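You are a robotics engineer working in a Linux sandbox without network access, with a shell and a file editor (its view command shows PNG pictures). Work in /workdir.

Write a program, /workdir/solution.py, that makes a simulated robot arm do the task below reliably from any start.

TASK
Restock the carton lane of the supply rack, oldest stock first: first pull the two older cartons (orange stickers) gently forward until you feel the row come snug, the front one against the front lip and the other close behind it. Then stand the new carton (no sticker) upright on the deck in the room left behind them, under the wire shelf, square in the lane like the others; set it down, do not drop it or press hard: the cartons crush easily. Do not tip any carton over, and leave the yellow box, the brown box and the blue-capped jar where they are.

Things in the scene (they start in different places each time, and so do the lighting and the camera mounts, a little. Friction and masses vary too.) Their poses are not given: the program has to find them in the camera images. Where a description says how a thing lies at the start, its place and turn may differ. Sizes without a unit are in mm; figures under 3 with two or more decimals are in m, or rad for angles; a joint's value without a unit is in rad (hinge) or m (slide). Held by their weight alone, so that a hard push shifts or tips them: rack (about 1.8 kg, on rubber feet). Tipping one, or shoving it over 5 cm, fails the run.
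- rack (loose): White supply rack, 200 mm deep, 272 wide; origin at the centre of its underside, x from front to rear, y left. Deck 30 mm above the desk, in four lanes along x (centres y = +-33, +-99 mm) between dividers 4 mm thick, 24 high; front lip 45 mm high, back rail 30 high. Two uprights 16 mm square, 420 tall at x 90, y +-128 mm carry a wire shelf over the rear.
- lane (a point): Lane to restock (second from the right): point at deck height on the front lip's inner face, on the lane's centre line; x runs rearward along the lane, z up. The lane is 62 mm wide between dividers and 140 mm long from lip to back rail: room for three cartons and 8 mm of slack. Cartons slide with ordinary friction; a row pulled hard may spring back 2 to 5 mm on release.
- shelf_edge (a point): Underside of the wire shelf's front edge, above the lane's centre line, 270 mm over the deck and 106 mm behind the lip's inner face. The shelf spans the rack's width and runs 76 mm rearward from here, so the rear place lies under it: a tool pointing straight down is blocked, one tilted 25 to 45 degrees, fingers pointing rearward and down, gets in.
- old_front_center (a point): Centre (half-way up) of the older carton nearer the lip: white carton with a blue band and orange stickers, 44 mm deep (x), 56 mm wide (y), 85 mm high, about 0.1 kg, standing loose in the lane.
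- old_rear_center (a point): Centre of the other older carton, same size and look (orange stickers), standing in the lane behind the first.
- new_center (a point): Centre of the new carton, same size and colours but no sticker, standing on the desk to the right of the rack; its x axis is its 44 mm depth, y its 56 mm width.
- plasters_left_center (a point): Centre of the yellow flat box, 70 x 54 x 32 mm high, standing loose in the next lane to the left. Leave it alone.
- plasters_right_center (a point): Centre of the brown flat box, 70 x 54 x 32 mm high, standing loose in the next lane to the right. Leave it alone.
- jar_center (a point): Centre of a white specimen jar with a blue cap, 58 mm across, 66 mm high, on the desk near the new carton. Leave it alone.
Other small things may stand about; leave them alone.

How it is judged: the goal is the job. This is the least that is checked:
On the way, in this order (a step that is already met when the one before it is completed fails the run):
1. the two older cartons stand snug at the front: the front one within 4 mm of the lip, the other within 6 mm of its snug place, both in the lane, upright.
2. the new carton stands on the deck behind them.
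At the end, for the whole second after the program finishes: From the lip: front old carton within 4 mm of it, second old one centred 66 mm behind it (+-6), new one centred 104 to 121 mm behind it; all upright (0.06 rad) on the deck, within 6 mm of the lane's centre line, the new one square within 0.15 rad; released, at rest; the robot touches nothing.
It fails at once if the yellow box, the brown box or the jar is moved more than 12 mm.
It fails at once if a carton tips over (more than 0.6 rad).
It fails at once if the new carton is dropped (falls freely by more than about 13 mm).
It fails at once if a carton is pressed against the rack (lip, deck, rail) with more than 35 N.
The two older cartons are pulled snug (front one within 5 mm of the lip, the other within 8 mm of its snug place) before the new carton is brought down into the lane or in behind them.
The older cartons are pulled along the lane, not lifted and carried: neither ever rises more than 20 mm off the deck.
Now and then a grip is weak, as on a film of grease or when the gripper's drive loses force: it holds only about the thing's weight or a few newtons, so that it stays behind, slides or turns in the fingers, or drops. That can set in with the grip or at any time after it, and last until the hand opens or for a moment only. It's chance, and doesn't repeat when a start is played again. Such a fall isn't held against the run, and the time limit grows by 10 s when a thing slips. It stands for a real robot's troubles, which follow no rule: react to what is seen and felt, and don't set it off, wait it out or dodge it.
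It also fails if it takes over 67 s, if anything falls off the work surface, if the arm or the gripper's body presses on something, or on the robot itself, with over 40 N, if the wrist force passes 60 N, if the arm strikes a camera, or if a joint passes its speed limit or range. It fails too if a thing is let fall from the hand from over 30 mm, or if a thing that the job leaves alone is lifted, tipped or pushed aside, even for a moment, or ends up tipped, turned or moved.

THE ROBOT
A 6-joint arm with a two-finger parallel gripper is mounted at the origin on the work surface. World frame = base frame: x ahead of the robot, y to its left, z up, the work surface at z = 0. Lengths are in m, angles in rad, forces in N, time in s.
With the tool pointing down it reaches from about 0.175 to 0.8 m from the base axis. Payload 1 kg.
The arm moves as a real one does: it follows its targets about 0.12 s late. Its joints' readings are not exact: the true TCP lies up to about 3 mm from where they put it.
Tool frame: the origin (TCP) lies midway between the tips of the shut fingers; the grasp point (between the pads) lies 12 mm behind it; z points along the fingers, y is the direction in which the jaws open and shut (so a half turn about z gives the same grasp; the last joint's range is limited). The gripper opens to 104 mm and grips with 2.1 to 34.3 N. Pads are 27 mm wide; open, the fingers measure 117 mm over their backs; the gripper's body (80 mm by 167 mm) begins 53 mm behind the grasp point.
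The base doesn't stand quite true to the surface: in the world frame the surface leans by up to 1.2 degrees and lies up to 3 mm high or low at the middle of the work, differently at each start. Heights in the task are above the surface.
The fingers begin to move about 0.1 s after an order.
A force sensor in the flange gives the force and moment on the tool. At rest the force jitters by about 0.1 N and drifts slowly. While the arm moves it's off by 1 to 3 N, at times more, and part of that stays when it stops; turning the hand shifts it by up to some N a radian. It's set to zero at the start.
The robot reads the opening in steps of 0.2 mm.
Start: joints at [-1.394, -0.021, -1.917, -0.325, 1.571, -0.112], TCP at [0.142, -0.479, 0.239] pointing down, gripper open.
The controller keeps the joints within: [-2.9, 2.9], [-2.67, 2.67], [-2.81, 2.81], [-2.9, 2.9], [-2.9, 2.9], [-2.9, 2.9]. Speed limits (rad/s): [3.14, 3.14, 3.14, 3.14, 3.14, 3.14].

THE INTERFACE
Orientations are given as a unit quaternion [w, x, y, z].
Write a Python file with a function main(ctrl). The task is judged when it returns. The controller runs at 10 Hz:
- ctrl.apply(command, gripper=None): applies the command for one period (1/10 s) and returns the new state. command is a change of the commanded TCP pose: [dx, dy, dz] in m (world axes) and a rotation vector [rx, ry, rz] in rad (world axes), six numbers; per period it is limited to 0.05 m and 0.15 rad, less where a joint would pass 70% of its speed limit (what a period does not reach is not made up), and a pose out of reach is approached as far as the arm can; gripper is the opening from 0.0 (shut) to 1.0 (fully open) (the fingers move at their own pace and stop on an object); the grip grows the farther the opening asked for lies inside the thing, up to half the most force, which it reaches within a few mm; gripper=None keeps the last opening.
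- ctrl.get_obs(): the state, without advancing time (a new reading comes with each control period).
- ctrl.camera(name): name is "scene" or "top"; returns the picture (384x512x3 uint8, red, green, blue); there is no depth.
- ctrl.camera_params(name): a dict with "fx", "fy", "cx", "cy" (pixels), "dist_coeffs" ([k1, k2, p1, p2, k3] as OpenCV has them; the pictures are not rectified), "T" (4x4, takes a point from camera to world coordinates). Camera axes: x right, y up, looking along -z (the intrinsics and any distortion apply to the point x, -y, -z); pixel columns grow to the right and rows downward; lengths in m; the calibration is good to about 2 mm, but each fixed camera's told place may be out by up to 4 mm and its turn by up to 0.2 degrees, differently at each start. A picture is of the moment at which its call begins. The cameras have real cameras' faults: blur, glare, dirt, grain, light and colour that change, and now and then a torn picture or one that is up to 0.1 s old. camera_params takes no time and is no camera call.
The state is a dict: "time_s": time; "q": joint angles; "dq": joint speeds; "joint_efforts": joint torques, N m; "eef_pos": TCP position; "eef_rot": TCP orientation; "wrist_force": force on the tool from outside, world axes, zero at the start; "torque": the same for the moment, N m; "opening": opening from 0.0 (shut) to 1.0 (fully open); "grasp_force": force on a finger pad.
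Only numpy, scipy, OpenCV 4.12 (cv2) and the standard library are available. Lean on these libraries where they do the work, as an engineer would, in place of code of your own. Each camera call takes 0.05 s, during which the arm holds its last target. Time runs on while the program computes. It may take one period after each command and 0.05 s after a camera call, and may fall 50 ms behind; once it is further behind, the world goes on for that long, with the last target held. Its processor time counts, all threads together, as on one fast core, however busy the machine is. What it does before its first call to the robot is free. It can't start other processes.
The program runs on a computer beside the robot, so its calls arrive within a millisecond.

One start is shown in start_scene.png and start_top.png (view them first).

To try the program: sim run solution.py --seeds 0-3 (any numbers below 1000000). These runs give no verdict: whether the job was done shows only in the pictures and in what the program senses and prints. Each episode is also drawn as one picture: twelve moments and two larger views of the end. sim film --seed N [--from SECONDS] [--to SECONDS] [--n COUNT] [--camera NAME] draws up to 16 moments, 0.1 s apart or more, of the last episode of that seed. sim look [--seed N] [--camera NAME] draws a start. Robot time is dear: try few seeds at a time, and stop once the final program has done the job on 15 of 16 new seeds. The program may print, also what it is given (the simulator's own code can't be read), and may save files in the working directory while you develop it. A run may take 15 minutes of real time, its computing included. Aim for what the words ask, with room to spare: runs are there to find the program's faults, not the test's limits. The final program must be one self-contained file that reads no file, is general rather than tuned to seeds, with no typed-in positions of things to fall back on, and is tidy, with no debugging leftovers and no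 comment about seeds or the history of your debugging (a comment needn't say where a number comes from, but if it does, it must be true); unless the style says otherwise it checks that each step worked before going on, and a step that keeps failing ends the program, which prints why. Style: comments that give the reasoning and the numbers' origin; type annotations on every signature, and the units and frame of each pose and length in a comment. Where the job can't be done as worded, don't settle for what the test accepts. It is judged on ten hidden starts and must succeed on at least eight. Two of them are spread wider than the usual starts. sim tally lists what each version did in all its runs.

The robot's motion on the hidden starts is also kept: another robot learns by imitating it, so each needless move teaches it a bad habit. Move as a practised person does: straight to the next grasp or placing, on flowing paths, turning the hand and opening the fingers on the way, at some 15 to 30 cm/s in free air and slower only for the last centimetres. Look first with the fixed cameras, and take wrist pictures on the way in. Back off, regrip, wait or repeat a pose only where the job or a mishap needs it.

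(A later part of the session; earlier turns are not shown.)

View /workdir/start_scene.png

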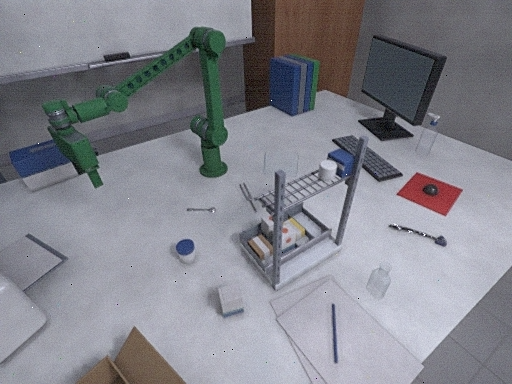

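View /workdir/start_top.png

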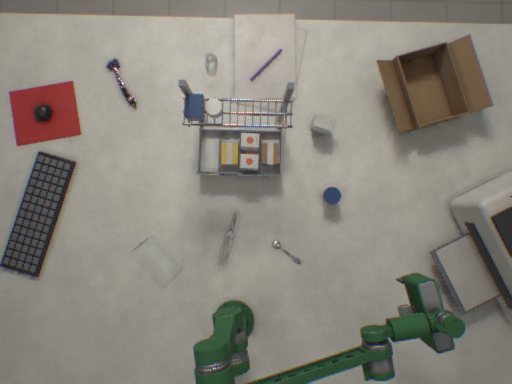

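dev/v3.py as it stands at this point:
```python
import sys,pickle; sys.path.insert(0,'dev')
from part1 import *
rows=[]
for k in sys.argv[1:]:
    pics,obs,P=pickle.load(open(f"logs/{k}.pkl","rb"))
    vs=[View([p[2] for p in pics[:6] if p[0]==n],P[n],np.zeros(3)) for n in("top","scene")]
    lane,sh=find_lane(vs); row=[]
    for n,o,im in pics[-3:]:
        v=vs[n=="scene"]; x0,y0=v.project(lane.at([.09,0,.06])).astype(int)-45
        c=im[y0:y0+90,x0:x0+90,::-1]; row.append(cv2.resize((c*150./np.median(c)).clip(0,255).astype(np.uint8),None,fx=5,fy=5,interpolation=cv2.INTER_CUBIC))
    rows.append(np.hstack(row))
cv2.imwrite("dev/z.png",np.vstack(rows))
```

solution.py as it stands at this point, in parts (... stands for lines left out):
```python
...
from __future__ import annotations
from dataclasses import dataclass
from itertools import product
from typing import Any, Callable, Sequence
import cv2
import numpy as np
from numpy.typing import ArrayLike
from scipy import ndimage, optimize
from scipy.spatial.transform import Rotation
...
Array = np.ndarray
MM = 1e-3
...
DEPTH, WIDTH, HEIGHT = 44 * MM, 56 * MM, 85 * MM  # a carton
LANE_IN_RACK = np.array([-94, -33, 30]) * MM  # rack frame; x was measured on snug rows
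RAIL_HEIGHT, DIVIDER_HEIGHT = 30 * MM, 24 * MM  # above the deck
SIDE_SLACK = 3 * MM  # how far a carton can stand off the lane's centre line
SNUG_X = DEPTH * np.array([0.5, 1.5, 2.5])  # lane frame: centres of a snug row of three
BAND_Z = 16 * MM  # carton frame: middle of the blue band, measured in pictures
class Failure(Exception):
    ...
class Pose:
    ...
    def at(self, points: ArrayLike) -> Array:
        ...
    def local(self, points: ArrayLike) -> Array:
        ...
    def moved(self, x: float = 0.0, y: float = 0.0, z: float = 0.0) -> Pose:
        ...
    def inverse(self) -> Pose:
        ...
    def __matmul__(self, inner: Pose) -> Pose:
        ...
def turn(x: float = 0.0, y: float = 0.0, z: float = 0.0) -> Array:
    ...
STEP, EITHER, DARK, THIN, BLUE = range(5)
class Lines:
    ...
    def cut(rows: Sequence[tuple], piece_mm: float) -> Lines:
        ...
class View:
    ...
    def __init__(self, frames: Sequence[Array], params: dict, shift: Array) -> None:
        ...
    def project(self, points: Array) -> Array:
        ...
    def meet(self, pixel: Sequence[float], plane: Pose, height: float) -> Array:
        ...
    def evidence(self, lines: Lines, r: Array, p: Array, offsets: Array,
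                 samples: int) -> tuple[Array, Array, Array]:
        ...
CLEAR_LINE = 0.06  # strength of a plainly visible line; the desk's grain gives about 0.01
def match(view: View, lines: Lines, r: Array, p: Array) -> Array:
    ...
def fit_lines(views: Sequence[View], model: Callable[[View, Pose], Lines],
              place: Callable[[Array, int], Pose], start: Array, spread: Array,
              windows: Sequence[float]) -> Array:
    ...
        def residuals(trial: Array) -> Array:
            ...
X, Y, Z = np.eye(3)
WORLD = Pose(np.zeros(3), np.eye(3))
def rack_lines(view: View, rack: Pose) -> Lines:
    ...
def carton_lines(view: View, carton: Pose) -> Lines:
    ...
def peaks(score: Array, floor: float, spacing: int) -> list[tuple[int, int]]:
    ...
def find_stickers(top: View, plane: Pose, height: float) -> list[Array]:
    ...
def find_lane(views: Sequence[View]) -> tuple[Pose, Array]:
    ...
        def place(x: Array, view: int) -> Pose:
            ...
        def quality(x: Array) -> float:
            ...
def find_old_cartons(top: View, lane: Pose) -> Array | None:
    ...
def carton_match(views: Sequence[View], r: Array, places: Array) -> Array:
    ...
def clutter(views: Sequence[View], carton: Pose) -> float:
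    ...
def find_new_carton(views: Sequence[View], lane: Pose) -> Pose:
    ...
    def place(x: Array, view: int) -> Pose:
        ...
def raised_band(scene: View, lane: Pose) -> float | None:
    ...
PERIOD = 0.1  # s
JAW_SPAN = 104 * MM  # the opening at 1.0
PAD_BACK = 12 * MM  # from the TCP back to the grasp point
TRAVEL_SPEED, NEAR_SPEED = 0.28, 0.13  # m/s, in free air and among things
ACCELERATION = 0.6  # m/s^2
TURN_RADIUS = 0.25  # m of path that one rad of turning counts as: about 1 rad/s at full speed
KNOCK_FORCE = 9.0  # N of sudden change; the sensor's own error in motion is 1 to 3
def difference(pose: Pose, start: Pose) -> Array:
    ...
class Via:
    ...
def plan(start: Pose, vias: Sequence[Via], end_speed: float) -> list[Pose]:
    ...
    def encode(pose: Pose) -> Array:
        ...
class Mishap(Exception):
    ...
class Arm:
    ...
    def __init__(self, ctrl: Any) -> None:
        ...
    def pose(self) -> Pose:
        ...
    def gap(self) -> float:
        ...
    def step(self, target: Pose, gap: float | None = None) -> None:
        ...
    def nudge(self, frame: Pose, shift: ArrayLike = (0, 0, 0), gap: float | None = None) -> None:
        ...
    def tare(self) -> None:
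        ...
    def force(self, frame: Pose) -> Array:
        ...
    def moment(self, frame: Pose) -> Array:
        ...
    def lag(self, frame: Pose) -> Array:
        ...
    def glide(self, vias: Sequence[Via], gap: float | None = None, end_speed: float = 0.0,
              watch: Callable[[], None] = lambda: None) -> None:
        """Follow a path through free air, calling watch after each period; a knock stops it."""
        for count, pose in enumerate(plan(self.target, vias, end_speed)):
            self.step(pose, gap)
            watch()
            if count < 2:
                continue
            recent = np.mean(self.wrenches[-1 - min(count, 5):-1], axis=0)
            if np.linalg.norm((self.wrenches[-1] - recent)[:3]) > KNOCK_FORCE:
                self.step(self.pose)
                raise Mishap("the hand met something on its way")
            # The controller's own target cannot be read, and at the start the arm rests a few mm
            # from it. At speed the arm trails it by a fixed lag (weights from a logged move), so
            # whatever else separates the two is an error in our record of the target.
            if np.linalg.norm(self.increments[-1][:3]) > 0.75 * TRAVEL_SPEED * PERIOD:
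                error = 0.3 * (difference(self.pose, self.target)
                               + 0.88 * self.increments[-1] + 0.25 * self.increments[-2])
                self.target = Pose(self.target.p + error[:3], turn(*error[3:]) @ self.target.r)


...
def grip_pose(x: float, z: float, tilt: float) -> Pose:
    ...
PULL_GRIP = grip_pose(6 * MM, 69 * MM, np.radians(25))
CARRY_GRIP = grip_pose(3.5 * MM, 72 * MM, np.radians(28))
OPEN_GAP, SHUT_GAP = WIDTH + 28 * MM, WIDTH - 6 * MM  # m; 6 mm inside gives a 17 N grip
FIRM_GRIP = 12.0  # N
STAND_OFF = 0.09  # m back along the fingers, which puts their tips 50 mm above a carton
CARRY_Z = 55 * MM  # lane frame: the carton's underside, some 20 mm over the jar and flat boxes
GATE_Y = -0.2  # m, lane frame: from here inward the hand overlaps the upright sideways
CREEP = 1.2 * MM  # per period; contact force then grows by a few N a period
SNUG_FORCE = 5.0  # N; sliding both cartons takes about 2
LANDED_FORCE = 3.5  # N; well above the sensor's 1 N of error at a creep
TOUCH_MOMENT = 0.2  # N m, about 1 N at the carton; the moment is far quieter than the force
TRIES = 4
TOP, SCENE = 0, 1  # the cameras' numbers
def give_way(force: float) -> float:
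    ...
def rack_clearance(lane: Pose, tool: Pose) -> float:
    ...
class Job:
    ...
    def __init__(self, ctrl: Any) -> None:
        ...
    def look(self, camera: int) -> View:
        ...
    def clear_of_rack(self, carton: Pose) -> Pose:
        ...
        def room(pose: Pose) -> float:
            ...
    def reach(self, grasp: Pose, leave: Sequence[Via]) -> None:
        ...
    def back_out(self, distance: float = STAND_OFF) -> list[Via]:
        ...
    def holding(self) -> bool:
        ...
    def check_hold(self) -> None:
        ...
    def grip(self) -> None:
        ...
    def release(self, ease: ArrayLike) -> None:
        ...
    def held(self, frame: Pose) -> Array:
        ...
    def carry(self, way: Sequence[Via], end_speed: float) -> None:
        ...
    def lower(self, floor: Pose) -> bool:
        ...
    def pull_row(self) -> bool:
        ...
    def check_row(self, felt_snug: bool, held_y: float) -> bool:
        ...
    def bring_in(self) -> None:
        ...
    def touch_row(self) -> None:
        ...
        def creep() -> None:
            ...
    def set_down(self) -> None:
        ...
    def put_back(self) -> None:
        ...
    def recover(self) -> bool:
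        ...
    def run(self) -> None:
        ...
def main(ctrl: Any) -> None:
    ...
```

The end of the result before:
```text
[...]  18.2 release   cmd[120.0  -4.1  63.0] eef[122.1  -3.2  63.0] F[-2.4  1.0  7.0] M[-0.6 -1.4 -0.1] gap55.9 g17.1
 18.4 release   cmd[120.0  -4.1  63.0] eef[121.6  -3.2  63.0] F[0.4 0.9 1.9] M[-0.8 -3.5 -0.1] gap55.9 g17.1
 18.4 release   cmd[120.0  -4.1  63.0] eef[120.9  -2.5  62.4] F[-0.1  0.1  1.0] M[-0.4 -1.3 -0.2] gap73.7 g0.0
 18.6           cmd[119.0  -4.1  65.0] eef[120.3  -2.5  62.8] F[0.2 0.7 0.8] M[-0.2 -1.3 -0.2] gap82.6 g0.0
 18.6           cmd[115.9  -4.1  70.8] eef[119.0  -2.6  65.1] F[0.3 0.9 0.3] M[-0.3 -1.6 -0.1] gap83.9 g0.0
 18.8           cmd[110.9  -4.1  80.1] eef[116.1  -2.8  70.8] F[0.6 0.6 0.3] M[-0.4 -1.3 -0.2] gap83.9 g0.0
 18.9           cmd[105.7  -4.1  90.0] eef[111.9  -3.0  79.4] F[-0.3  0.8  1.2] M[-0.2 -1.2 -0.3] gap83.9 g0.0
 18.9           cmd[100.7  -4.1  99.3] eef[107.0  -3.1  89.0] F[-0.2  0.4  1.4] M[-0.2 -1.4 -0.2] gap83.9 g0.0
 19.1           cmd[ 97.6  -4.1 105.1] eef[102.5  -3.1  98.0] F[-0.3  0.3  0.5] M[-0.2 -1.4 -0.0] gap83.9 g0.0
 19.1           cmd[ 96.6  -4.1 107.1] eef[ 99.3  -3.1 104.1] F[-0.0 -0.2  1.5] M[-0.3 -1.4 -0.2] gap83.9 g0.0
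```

```bash
cd /workdir; python3 - <<'E'
s=open('solution.py').read()
old=s[s.index("            # from it. At speed the arm"):s.index("                self.target = Pose(self.target.p + error[:3]")]
new='''            # from it. At a steady pace the arm trails it by a fixed lag (weights from a logged
            # move), so whatever else separates the two is an error in our record of the target.
            last, before = self.increments[-1], self.increments[-2]
            if np.linalg.norm(last[:3]) > 8 * MM and np.linalg.norm((last - before)[:3]) < 1.5 * MM:
                error = 0.3 * (difference(self.pose, self.target) + 0.89 * last + 0.25 * before)
'''
s=s.replace(old,new); open('solution.py','w').write(s)
E
cat > dev/inject.py <<'E'

# (step name, which call of it, from period, to period): the fingers are slackened in between
_F={3938166:[("pull_row",1,2,99)],                     # seed 2: row stays behind
    3982951:[("bring_in",1,1,99)],                     # seed 5: new carton stays behind
    4043758:[("lower",1,7,99)],                        # seed 0: slides out between the dividers
    4429500:[("touch_row",1,1,99)]}                    # seed 10: falls above rail / slot
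def _hook(g):
    for n,c,a,b in _F.get(DBG["id"],[]):
        if DBG["tag"]==n and DBG[n]==c:
            if n=="pull_row" and DBG["since"]>=a: return 56.6/104
            if DBG["since"]==a: DBG["t"]=0
            if DBG["since"]>=a:
                DBG["t"]+=1
                return 57/104 if DBG["t"]<=(5 if n=="bring_in" else 3) else 50/104
    return g
DBG["hook"]=_hook
E
cat solution.py dev/wrap.py dev/inject.py > dev/try2.py; sim run dev/try2.py --seeds 0,2,5,10 | grep -v -E "printed"
```

```text
seed 0: ran (18.61 s, 0.61 s of it while the program computed)
  peaks (forces smoothed over 0.04 s; joint_speed as a share of its limit): {'wrist_N': 9.63, 'joint_speed': 0.2}
    id 4043758
    __init__ (array([ 43.1,   0.7, 105.4,   1.5]), array([  25.8, -392.4,  -30.3]), -8)
    check_row (True, True, array([23.3,  1.9, 68.2, -0.5]), 0.3)
    touch_row [106.6   0.3  40.8]
    lower (True, array([112.5,  -0.3,  14.4]), array([-3.2,  0.8,  9.5]), array([ 0.4, 13.3, -0.7]), 17.2)
    The lane is restocked.
    WEAK [(15.7, 'lower', 0.0), (15.8, 'lower', 0.0), (15.9, 'lower', 0.0)] 3
seed 2: ran (25.76 s, 0.56 s of it while the program computed)
  peaks (forces smoothed over 0.04 s; joint_speed as a share of its limit): {'wrist_N': 6.87, 'joint_speed': 0.23}
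    id 3938166
    __init__ (array([39.2,  0.1, 99.2, -0.2]), array([  20.7, -245.4,  -29.9]), 1)
    check_row (False, False, array([30.8, -0.8, 87.7, -1.9]), 0.2)
    The row is not snug; pulling again.
    check_row (True, True, array([22.6,  1.5, 66.6, -0.8]), -0.8)
    touch_row [109.6  -0.9  39.7]
    lower (True, array([114.5,  -1.0,   0.4]), array([-2.3, -0.2,  5.9]), array([-3.4,  8.4,  1.7]), 17.1)
    The lane is restocked.
    WEAK [(5.3, 'pull_row', 0.4), (5.4, 'pull_row', 0.0), (5.5, 'pull_row', 0.0), (5.6, 'pull_row', 0.0)] 19
seed 5: ran (24.97 s, 1.17 s of it while the program computed)
  peaks (forces smoothed over 0.04 s; joint_speed as a share of its limit): {'wrist_N': 6.96, 'joint_speed': 0.22}
    id 3982951
    __init__ (array([30.1,  0.0, 93.3,  1.2]), array([ 179.1, -423.5,  -30.0]), -41)
    check_row (True, True, array([21.8,  0.1, 66.1,  0.4]), -0.2)
    Mishap: the carton is not in the fingers.
    touch_row [106.2  -0.3  40.8]
    lower (False, array([109.8,  -0.4,  -6.1]), array([-0.3,  0.9,  2.8]), array([ 9.8, 17.3,  0.9]), 16.1)
    The lane is restocked.
    WEAK [(10.8, 'bring_in', 0.0), (10.9, 'bring_in', 0.0), (11.0, 'bring_in', 0.0), (11.1, 'bring_in', 0.0)] 6
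seed 10: ran (35.93 s, 1.08 s of it while the program computed)
  peaks (forces smoothed over 0.04 s; joint_speed as a share of its limit): {'wrist_N': 12.47, 'joint_speed': 0.19}
    id 4429500
    __init__ (array([ 35.8,  -0.4, 100.2,   1.3]), array([ 137.3, -295.6,  -31.4]), 0)
    check_row (True, False, array([19.9,  0.5, 64.2, -1.3]), 0.3)
    touch_row [115.1  -0.4  45.1]
    lower (True, array([117.9,  -0.4,  45.5]), array([-5.8, -0.9, 11.5]), array([ -7.2, -14.3,   0.2]), 17.2)
    touch_row [114.0  -0.6  52.3]
    lower (True, array([117.1,  -1.2,  45.7]), array([-3.8, -0.2,  8.1]), array([  7.6, -23.9,   0.2]), 17.1)
    touch_row [114.1  -1.0  53.6]
    lower (True, array([116.4,  -1.9,  45.6]), array([-3.1,  0.1,  4.9]), array([  3.9, -12.0,  -2.0]), 17.1)
    touch_row [114.0  -1.5  54.2]
    lower (True, array([116.0,  -2.3,  45.6]), array([-2.4, -0.2,  6.1]), array([ 5.7, -5.9,  0.6]), 17.1)
    Mishap: the new carton will not go down between the dividers.
    lower (True, array([ 1.5,  0.0, 23.8]), array([ 0.1, -0.2,  5.9]), array([ 1.2, 35.6, -0.8]), 17.2)
    touch_row [106.2   0.7  41.1]
    lower (True, array([110.2,  -0.0,  -0.5]), array([-3.2,  0.0,  7.1]), array([-5.1,  3.1, -1.4]), 16.9)
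    The lane is restocked.
    WEAK [(13.4, 'touch_row', 0.0), (13.5, 'touch_row', 0.0), (13.6, 'touch_row', 0.1)] 3
seed 0 drawn, picture: /workdir/pics/film_36_0.png
seed 2 drawn, picture: /workdir/pics/film_36_2.png
seed 5 drawn, picture: /workdir/pics/film_36_5.png
seed 10 drawn, picture: /workdir/pics/film_36_10.png
4 run
```

```bash
cd /workdir; grep -E "pull_row|grip" logs/4429500.txt | head -36; echo; grep -E "lower|release" logs/3982951.txt | tail -n 14; grep " grip" logs/3982951.txt | tail -n 11; python3 dev/v3.py 3982951 4429500 4043758
```

View /workdir/dev/z.png

```text
  4.3 grip      cmd[111.2   1.3  58.1] eef[110.6   1.3  59.5] F[ 0.8 -1.3  0.3] M[0.1 2.0 0.7] gap83.9 g0.0
  4.4 grip      cmd[111.2   1.3  58.1] eef[111.6   1.0  58.8] F[ 1.2 -1.9  0.4] M[0.2 2.1 0.8] gap70.3 g0.0
  4.5 grip      cmd[111.2   1.3  58.1] eef[112.0   0.3  58.6] F[ 0.2 -0.8  0.1] M[0.1 0.0 0.1] gap66.4 g0.0
  4.6 grip      cmd[111.2   1.3  58.1] eef[112.1  -0.3  58.5] F[ 0.4 -0.6 -0.2] M[0.1 0.0 0.2] gap60.0 g0.0
  4.7 grip      cmd[111.2   1.3  58.1] eef[112.3   0.0  58.6] F[-0.1 -0.1 -0.3] M[ 0.8 -0.3  0.3] gap55.9 g17.1
  4.8 pull_row  cmd[106.2   1.3  58.1] eef[112.0  -0.5  58.6] F[ 0.6 -0.3 -0.2] M[ 0.1 -1.3 -0.0] gap55.9 g17.1
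  4.9 pull_row  cmd[101.2   1.3  58.1] eef[108.6  -1.1  58.6] F[ 1.1 -0.2  0.1] M[ 0.4 -1.8  0.0] gap55.9 g17.1
  5.0 pull_row  cmd[96.2  1.3 58.1] eef[103.6  -1.2  58.5] F[ 1.0 -1.0  0.5] M[ 0.1 -1.9  0.1] gap55.9 g17.1
  5.1 pull_row  cmd[91.2  1.3 58.1] eef[98.4 -1.2 58.5] F[ 1.4 -1.0 -0.2] M[ 0.5 -1.8 -0.1] gap55.9 g17.1
  5.2 pull_row  cmd[87.4  1.3 58.1] eef[93.4 -1.2 58.5] F[ 0.6 -0.3  0.2] M[ 0.4 -2.0  0.0] gap55.9 g17.1
  5.3 pull_row  cmd[84.8  1.3 58.1] eef[89.5 -1.4 58.6] F[ 2.6 -1.0  0.2] M[ 0.2 -3.4 -0.1] gap55.9 g17.1
  5.4 pull_row  cmd[83.2  1.3 58.1] eef[86.6 -1.3 58.5] F[ 2.3  0.0 -0.0] M[ 0.2 -2.6  0.1] gap55.9 g17.1
  5.5 pull_row  cmd[82.0  1.3 58.1] eef[84.8 -1.1 58.5] F[2.4 0.1 0.6] M[ 0.1 -2.7 -0.1] gap55.9 g17.1
  5.6 pull_row  cmd[80.8  1.3 58.1] eef[83.4 -1.0 58.6] F[ 1.8 -0.2  1.1] M[ 0.1 -2.9 -0.0] gap55.9 g17.1
  5.7 pull_row  cmd[79.6  1.3 58.1] eef[82.1 -0.9 58.5] F[ 2.2 -0.5  1.0] M[ 0.2 -2.8 -0.2] gap55.9 g17.1
  5.8 pull_row  cmd[78.4  1.3 58.1] eef[80.9 -0.9 58.5] F[ 1.7 -0.5  0.7] M[ 0.5 -3.2 -0.1] gap55.9 g17.1
  5.9 pull_row  cmd[77.2  1.3 58.1] eef[79.7 -0.9 58.5] F[1.9 0.2 0.5] M[ 0.5 -3.2  0.0] gap55.9 g17.1
  6.0 pull_row  cmd[76.0  1.3 58.1] eef[78.5 -1.0 58.5] F[2.0 0.0 0.5] M[ 0.7 -3.3 -0.0] gap55.9 g17.1
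  6.1 pull_row  cmd[74.8  1.3 58.1] eef[77.3 -1.0 58.5] F[ 2.1 -0.7  0.4] M[ 0.7 -3.3 -0.1] gap55.9 g17.1
  6.2 pull_row  cmd[73.6  1.3 58.1] eef[76.1 -1.0 58.5] F[ 2.1 -0.3  0.5] M[ 0.6 -3.5 -0.0] gap55.9 g17.1
  6.3 pull_row  cmd[72.4  1.3 58.1] eef[74.7 -0.9 58.2] F[ 2.4 -0.3 -0.3] M[ 0.2 -3.1  0.2] gap55.9 g17.1
  6.4 pull_row  cmd[71.2  1.3 58.1] eef[73.3 -0.9 57.9] F[ 2.3  0.2 -0.1] M[-0.1 -2.9  0.5] gap55.9 g17.1
  6.5 pull_row  cmd[70.0  1.3 58.1] eef[72.0 -1.0 57.8] F[ 2.6 -0.2 -0.4] M[-0.1 -2.5  0.5] gap55.9 g17.1
  6.6 pull_row  cmd[68.8  1.3 58.1] eef[70.8 -1.0 57.8] F[ 2.3 -0.2 -0.2] M[-0.3 -2.2  0.6] gap55.9 g17.1
  6.7 pull_row  cmd[67.6  1.3 58.1] eef[69.6 -1.0 57.8] F[ 2.8 -0.6 -0.6] M[ 0.1 -2.0  0.7] gap55.9 g17.2
 10.0 grip      cmd[ 146.4 -295.7   30.0] eef[ 148.1 -293.6   30.0] F[-0.3 -0.7  0.3] M[0.1 0.3 0.2] gap83.9 g0.0
 10.1 grip      cmd[ 146.4 -295.7   30.0] eef[ 148.4 -293.3   29.8] F[-0.4 -0.9  0.1] M[-0.1  0.2  0.0] gap70.3 g0.0
 10.2 grip      cmd[ 146.4 -295.7   30.0] eef[ 148.2 -293.7   29.7] F[ 0.0  0.3 -0.1] M[ 0.0 -0.1  0.1] gap66.4 g0.0
 10.3 grip      cmd[ 146.4 -295.7   30.0] eef[ 147.9 -294.2   29.6] F[ 0.3  0.2 -0.1] M[ 0.0 -0.0  0.1] gap60.0 g0.0
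 10.4 grip      cmd[ 146.4 -295.7   30.0] eef[ 147.6 -294.9   29.6] F[ 0.6  0.9 -0.6] M[ 0.1 -0.4 -0.1] gap56.6 g16.9
 27.1 grip      cmd[ 147.0 -296.0   30.1] eef[ 146.9 -295.4   31.3] F[-0.1  0.2  1.4] M[ 0.1 -0.8 -0.1] gap83.9 g0.0
 27.2 grip      cmd[ 147.0 -296.0   30.1] eef[ 148.1 -294.9   30.9] F[0.0 0.5 1.3] M[ 0.2 -0.9 -0.1] gap70.3 g0.0
 27.3 grip      cmd[ 147.0 -296.0   30.1] eef[ 148.7 -294.5   30.9] F[ 0.1  0.1 -0.0] M[-0.2 -0.1  0.2] gap66.4 g0.0
 27.4 grip      cmd[ 147.0 -296.0   30.1] eef[ 148.6 -294.8   30.9] F[-0.2  0.2 -0.2] M[ 0.2 -0.3  0.0] gap60.0 g0.0
 27.5 grip      cmd[ 147.0 -296.0   30.1] eef[ 148.4 -295.4   30.9] F[ 0.2  0.7 -0.3] M[ 0.5 -0.1  0.2] gap56.4 g16.9

 21.3 lower     cmd[118.8  -0.4  66.0] eef[119.3  -0.6  67.8] F[1.3 0.1 0.6] M[ 0.5 -0.3 -0.3] gap55.9 g16.1
 21.4 lower     cmd[118.8  -0.4  64.8] eef[119.2  -0.5  66.3] F[0.2 0.1 0.7] M[ 0.4 -0.1 -0.2] gap55.9 g16.1
 21.5 lower     cmd[118.8  -0.4  63.6] eef[119.2  -0.5  65.1] F[ 0.5 -0.3  0.5] M[ 0.5 -0.3 -0.4] gap55.9 g16.1
 21.6 lower     cmd[118.8  -0.4  62.4] eef[119.2  -0.5  63.8] F[ 0.0 -0.4  0.7] M[ 0.3 -0.3 -0.2] gap55.9 g16.1
 21.7 lower     cmd[118.8  -0.4  61.2] eef[119.1  -0.5  62.6] F[ 0.1 -0.3  0.5] M[ 0.3 -0.2 -0.2] gap55.9 g16.1
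 21.8 lower     cmd[118.8  -0.4  60.0] eef[119.3  -0.4  61.9] F[0.6 0.1 2.1] M[ 0.5 -1.8  0.1] gap55.9 g16.1
 21.9 lower     cmd[118.8  -0.4  58.8] eef[119.3  -0.4  60.8] F[0.6 0.3 2.4] M[ 0.6 -2.5 -0.0] gap55.9 g16.1
 22.0 lower     cmd[118.8  -0.4  57.6] eef[119.1  -0.4  59.4] F[ 0.8 -0.2  2.7] M[ 0.7 -2.5  0.1] gap55.9 g16.1
 22.1 lower     cmd[118.8  -0.4  56.4] eef[119.0  -0.4  57.9] F[0.6 0.6 2.4] M[ 0.7 -2.4  0.3] gap55.9 g16.1
 22.2 lower     cmd[118.8  -0.4  55.2] eef[118.9  -0.3  56.6] F[0.2 0.5 2.8] M[ 0.6 -1.8  0.3] gap55.9 g16.1
 22.3 lower     cmd[118.8  -0.4  54.0] eef[118.9  -0.4  55.3] F[-0.3  0.9  2.8] M[ 0.9 -1.7  0.4] gap55.9 g16.1
 22.7 release   cmd[118.8  -0.4  54.5] eef[118.9  -0.4  54.4] F[-0.4  0.7  2.9] M[ 0.8 -1.5  0.3] gap55.9 g16.1
 22.8 release   cmd[118.8  -0.4  54.5] eef[118.9  -0.4  54.4] F[-0.2  0.6  2.8] M[ 1.0 -0.9  0.3] gap55.9 g16.1
 22.9 release   cmd[118.8  -0.4  54.5] eef[118.9  -0.6  54.2] F[ 0.1 -0.2  1.0] M[ 0.4 -0.8 -0.2] gap73.7 g0.0
  5.0 grip      cmd[104.3   1.2  58.1] eef[105.6   0.2  58.4] F[-0.3  0.9  0.4] M[0.8 0.5 0.3] gap56.2 g17.1
 10.2 grip      cmd[ 185.9 -429.5   31.4] eef[ 186.8 -429.7   31.7] F[ 1.1  3.0 -0.5] M[ 3.6 -0.7 -0.4] gap83.9 g0.0
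 10.3 grip      cmd[ 185.9 -429.5   31.4] eef[ 186.9 -429.8   31.6] F[ 0.8  3.0 -0.6] M[ 3.5 -0.8 -0.4] gap70.3 g0.0
 10.4 grip      cmd[ 185.9 -429.5   31.4] eef[ 186.9 -429.8   31.5] F[ 0.3 -0.0  0.4] M[-0.1  0.1 -0.1] gap66.4 g0.0
 10.5 grip      cmd[ 185.9 -429.5   31.4] eef[ 187.0 -429.7   31.5] F[0.2 0.5 0.3] M[ 0.6 -0.3  0.4] gap60.0 g0.1
 10.6 grip      cmd[ 185.9 -429.5   31.4] eef[ 187.1 -429.8   31.6] F[0.1 0.3 0.4] M[ 0.3 -0.3 -0.2] gap55.9 g17.1
 14.9 grip      cmd[ 182.4 -431.0   30.6] eef[ 181.8 -430.3   31.5] F[0.2 0.1 0.7] M[0.1 0.1 0.2] gap83.9 g0.0
 15.0 grip      cmd[ 182.4 -431.0   30.6] eef[ 182.5 -431.2   31.2] F[-0.4  0.4  1.3] M[0.4 0.3 0.3] gap70.3 g0.0
 15.1 grip      cmd[ 182.4 -431.0   30.6] eef[ 182.7 -431.6   31.2] F[-0.6  0.4 -0.3] M[-0.1  0.2  0.1] gap66.4 g0.0
 15.2 grip      cmd[ 182.4 -431.0   30.6] eef[ 182.9 -431.6   31.3] F[-0.6  0.3 -0.0] M[0.0 0.0 0.1] gap60.0 g0.1
 15.3 grip      cmd[ 182.4 -431.0   30.6] eef[ 182.9 -431.7   31.3] F[-0.6  0.7  0.3] M[0.3 0.4 0.2] gap55.9 g17.1
```

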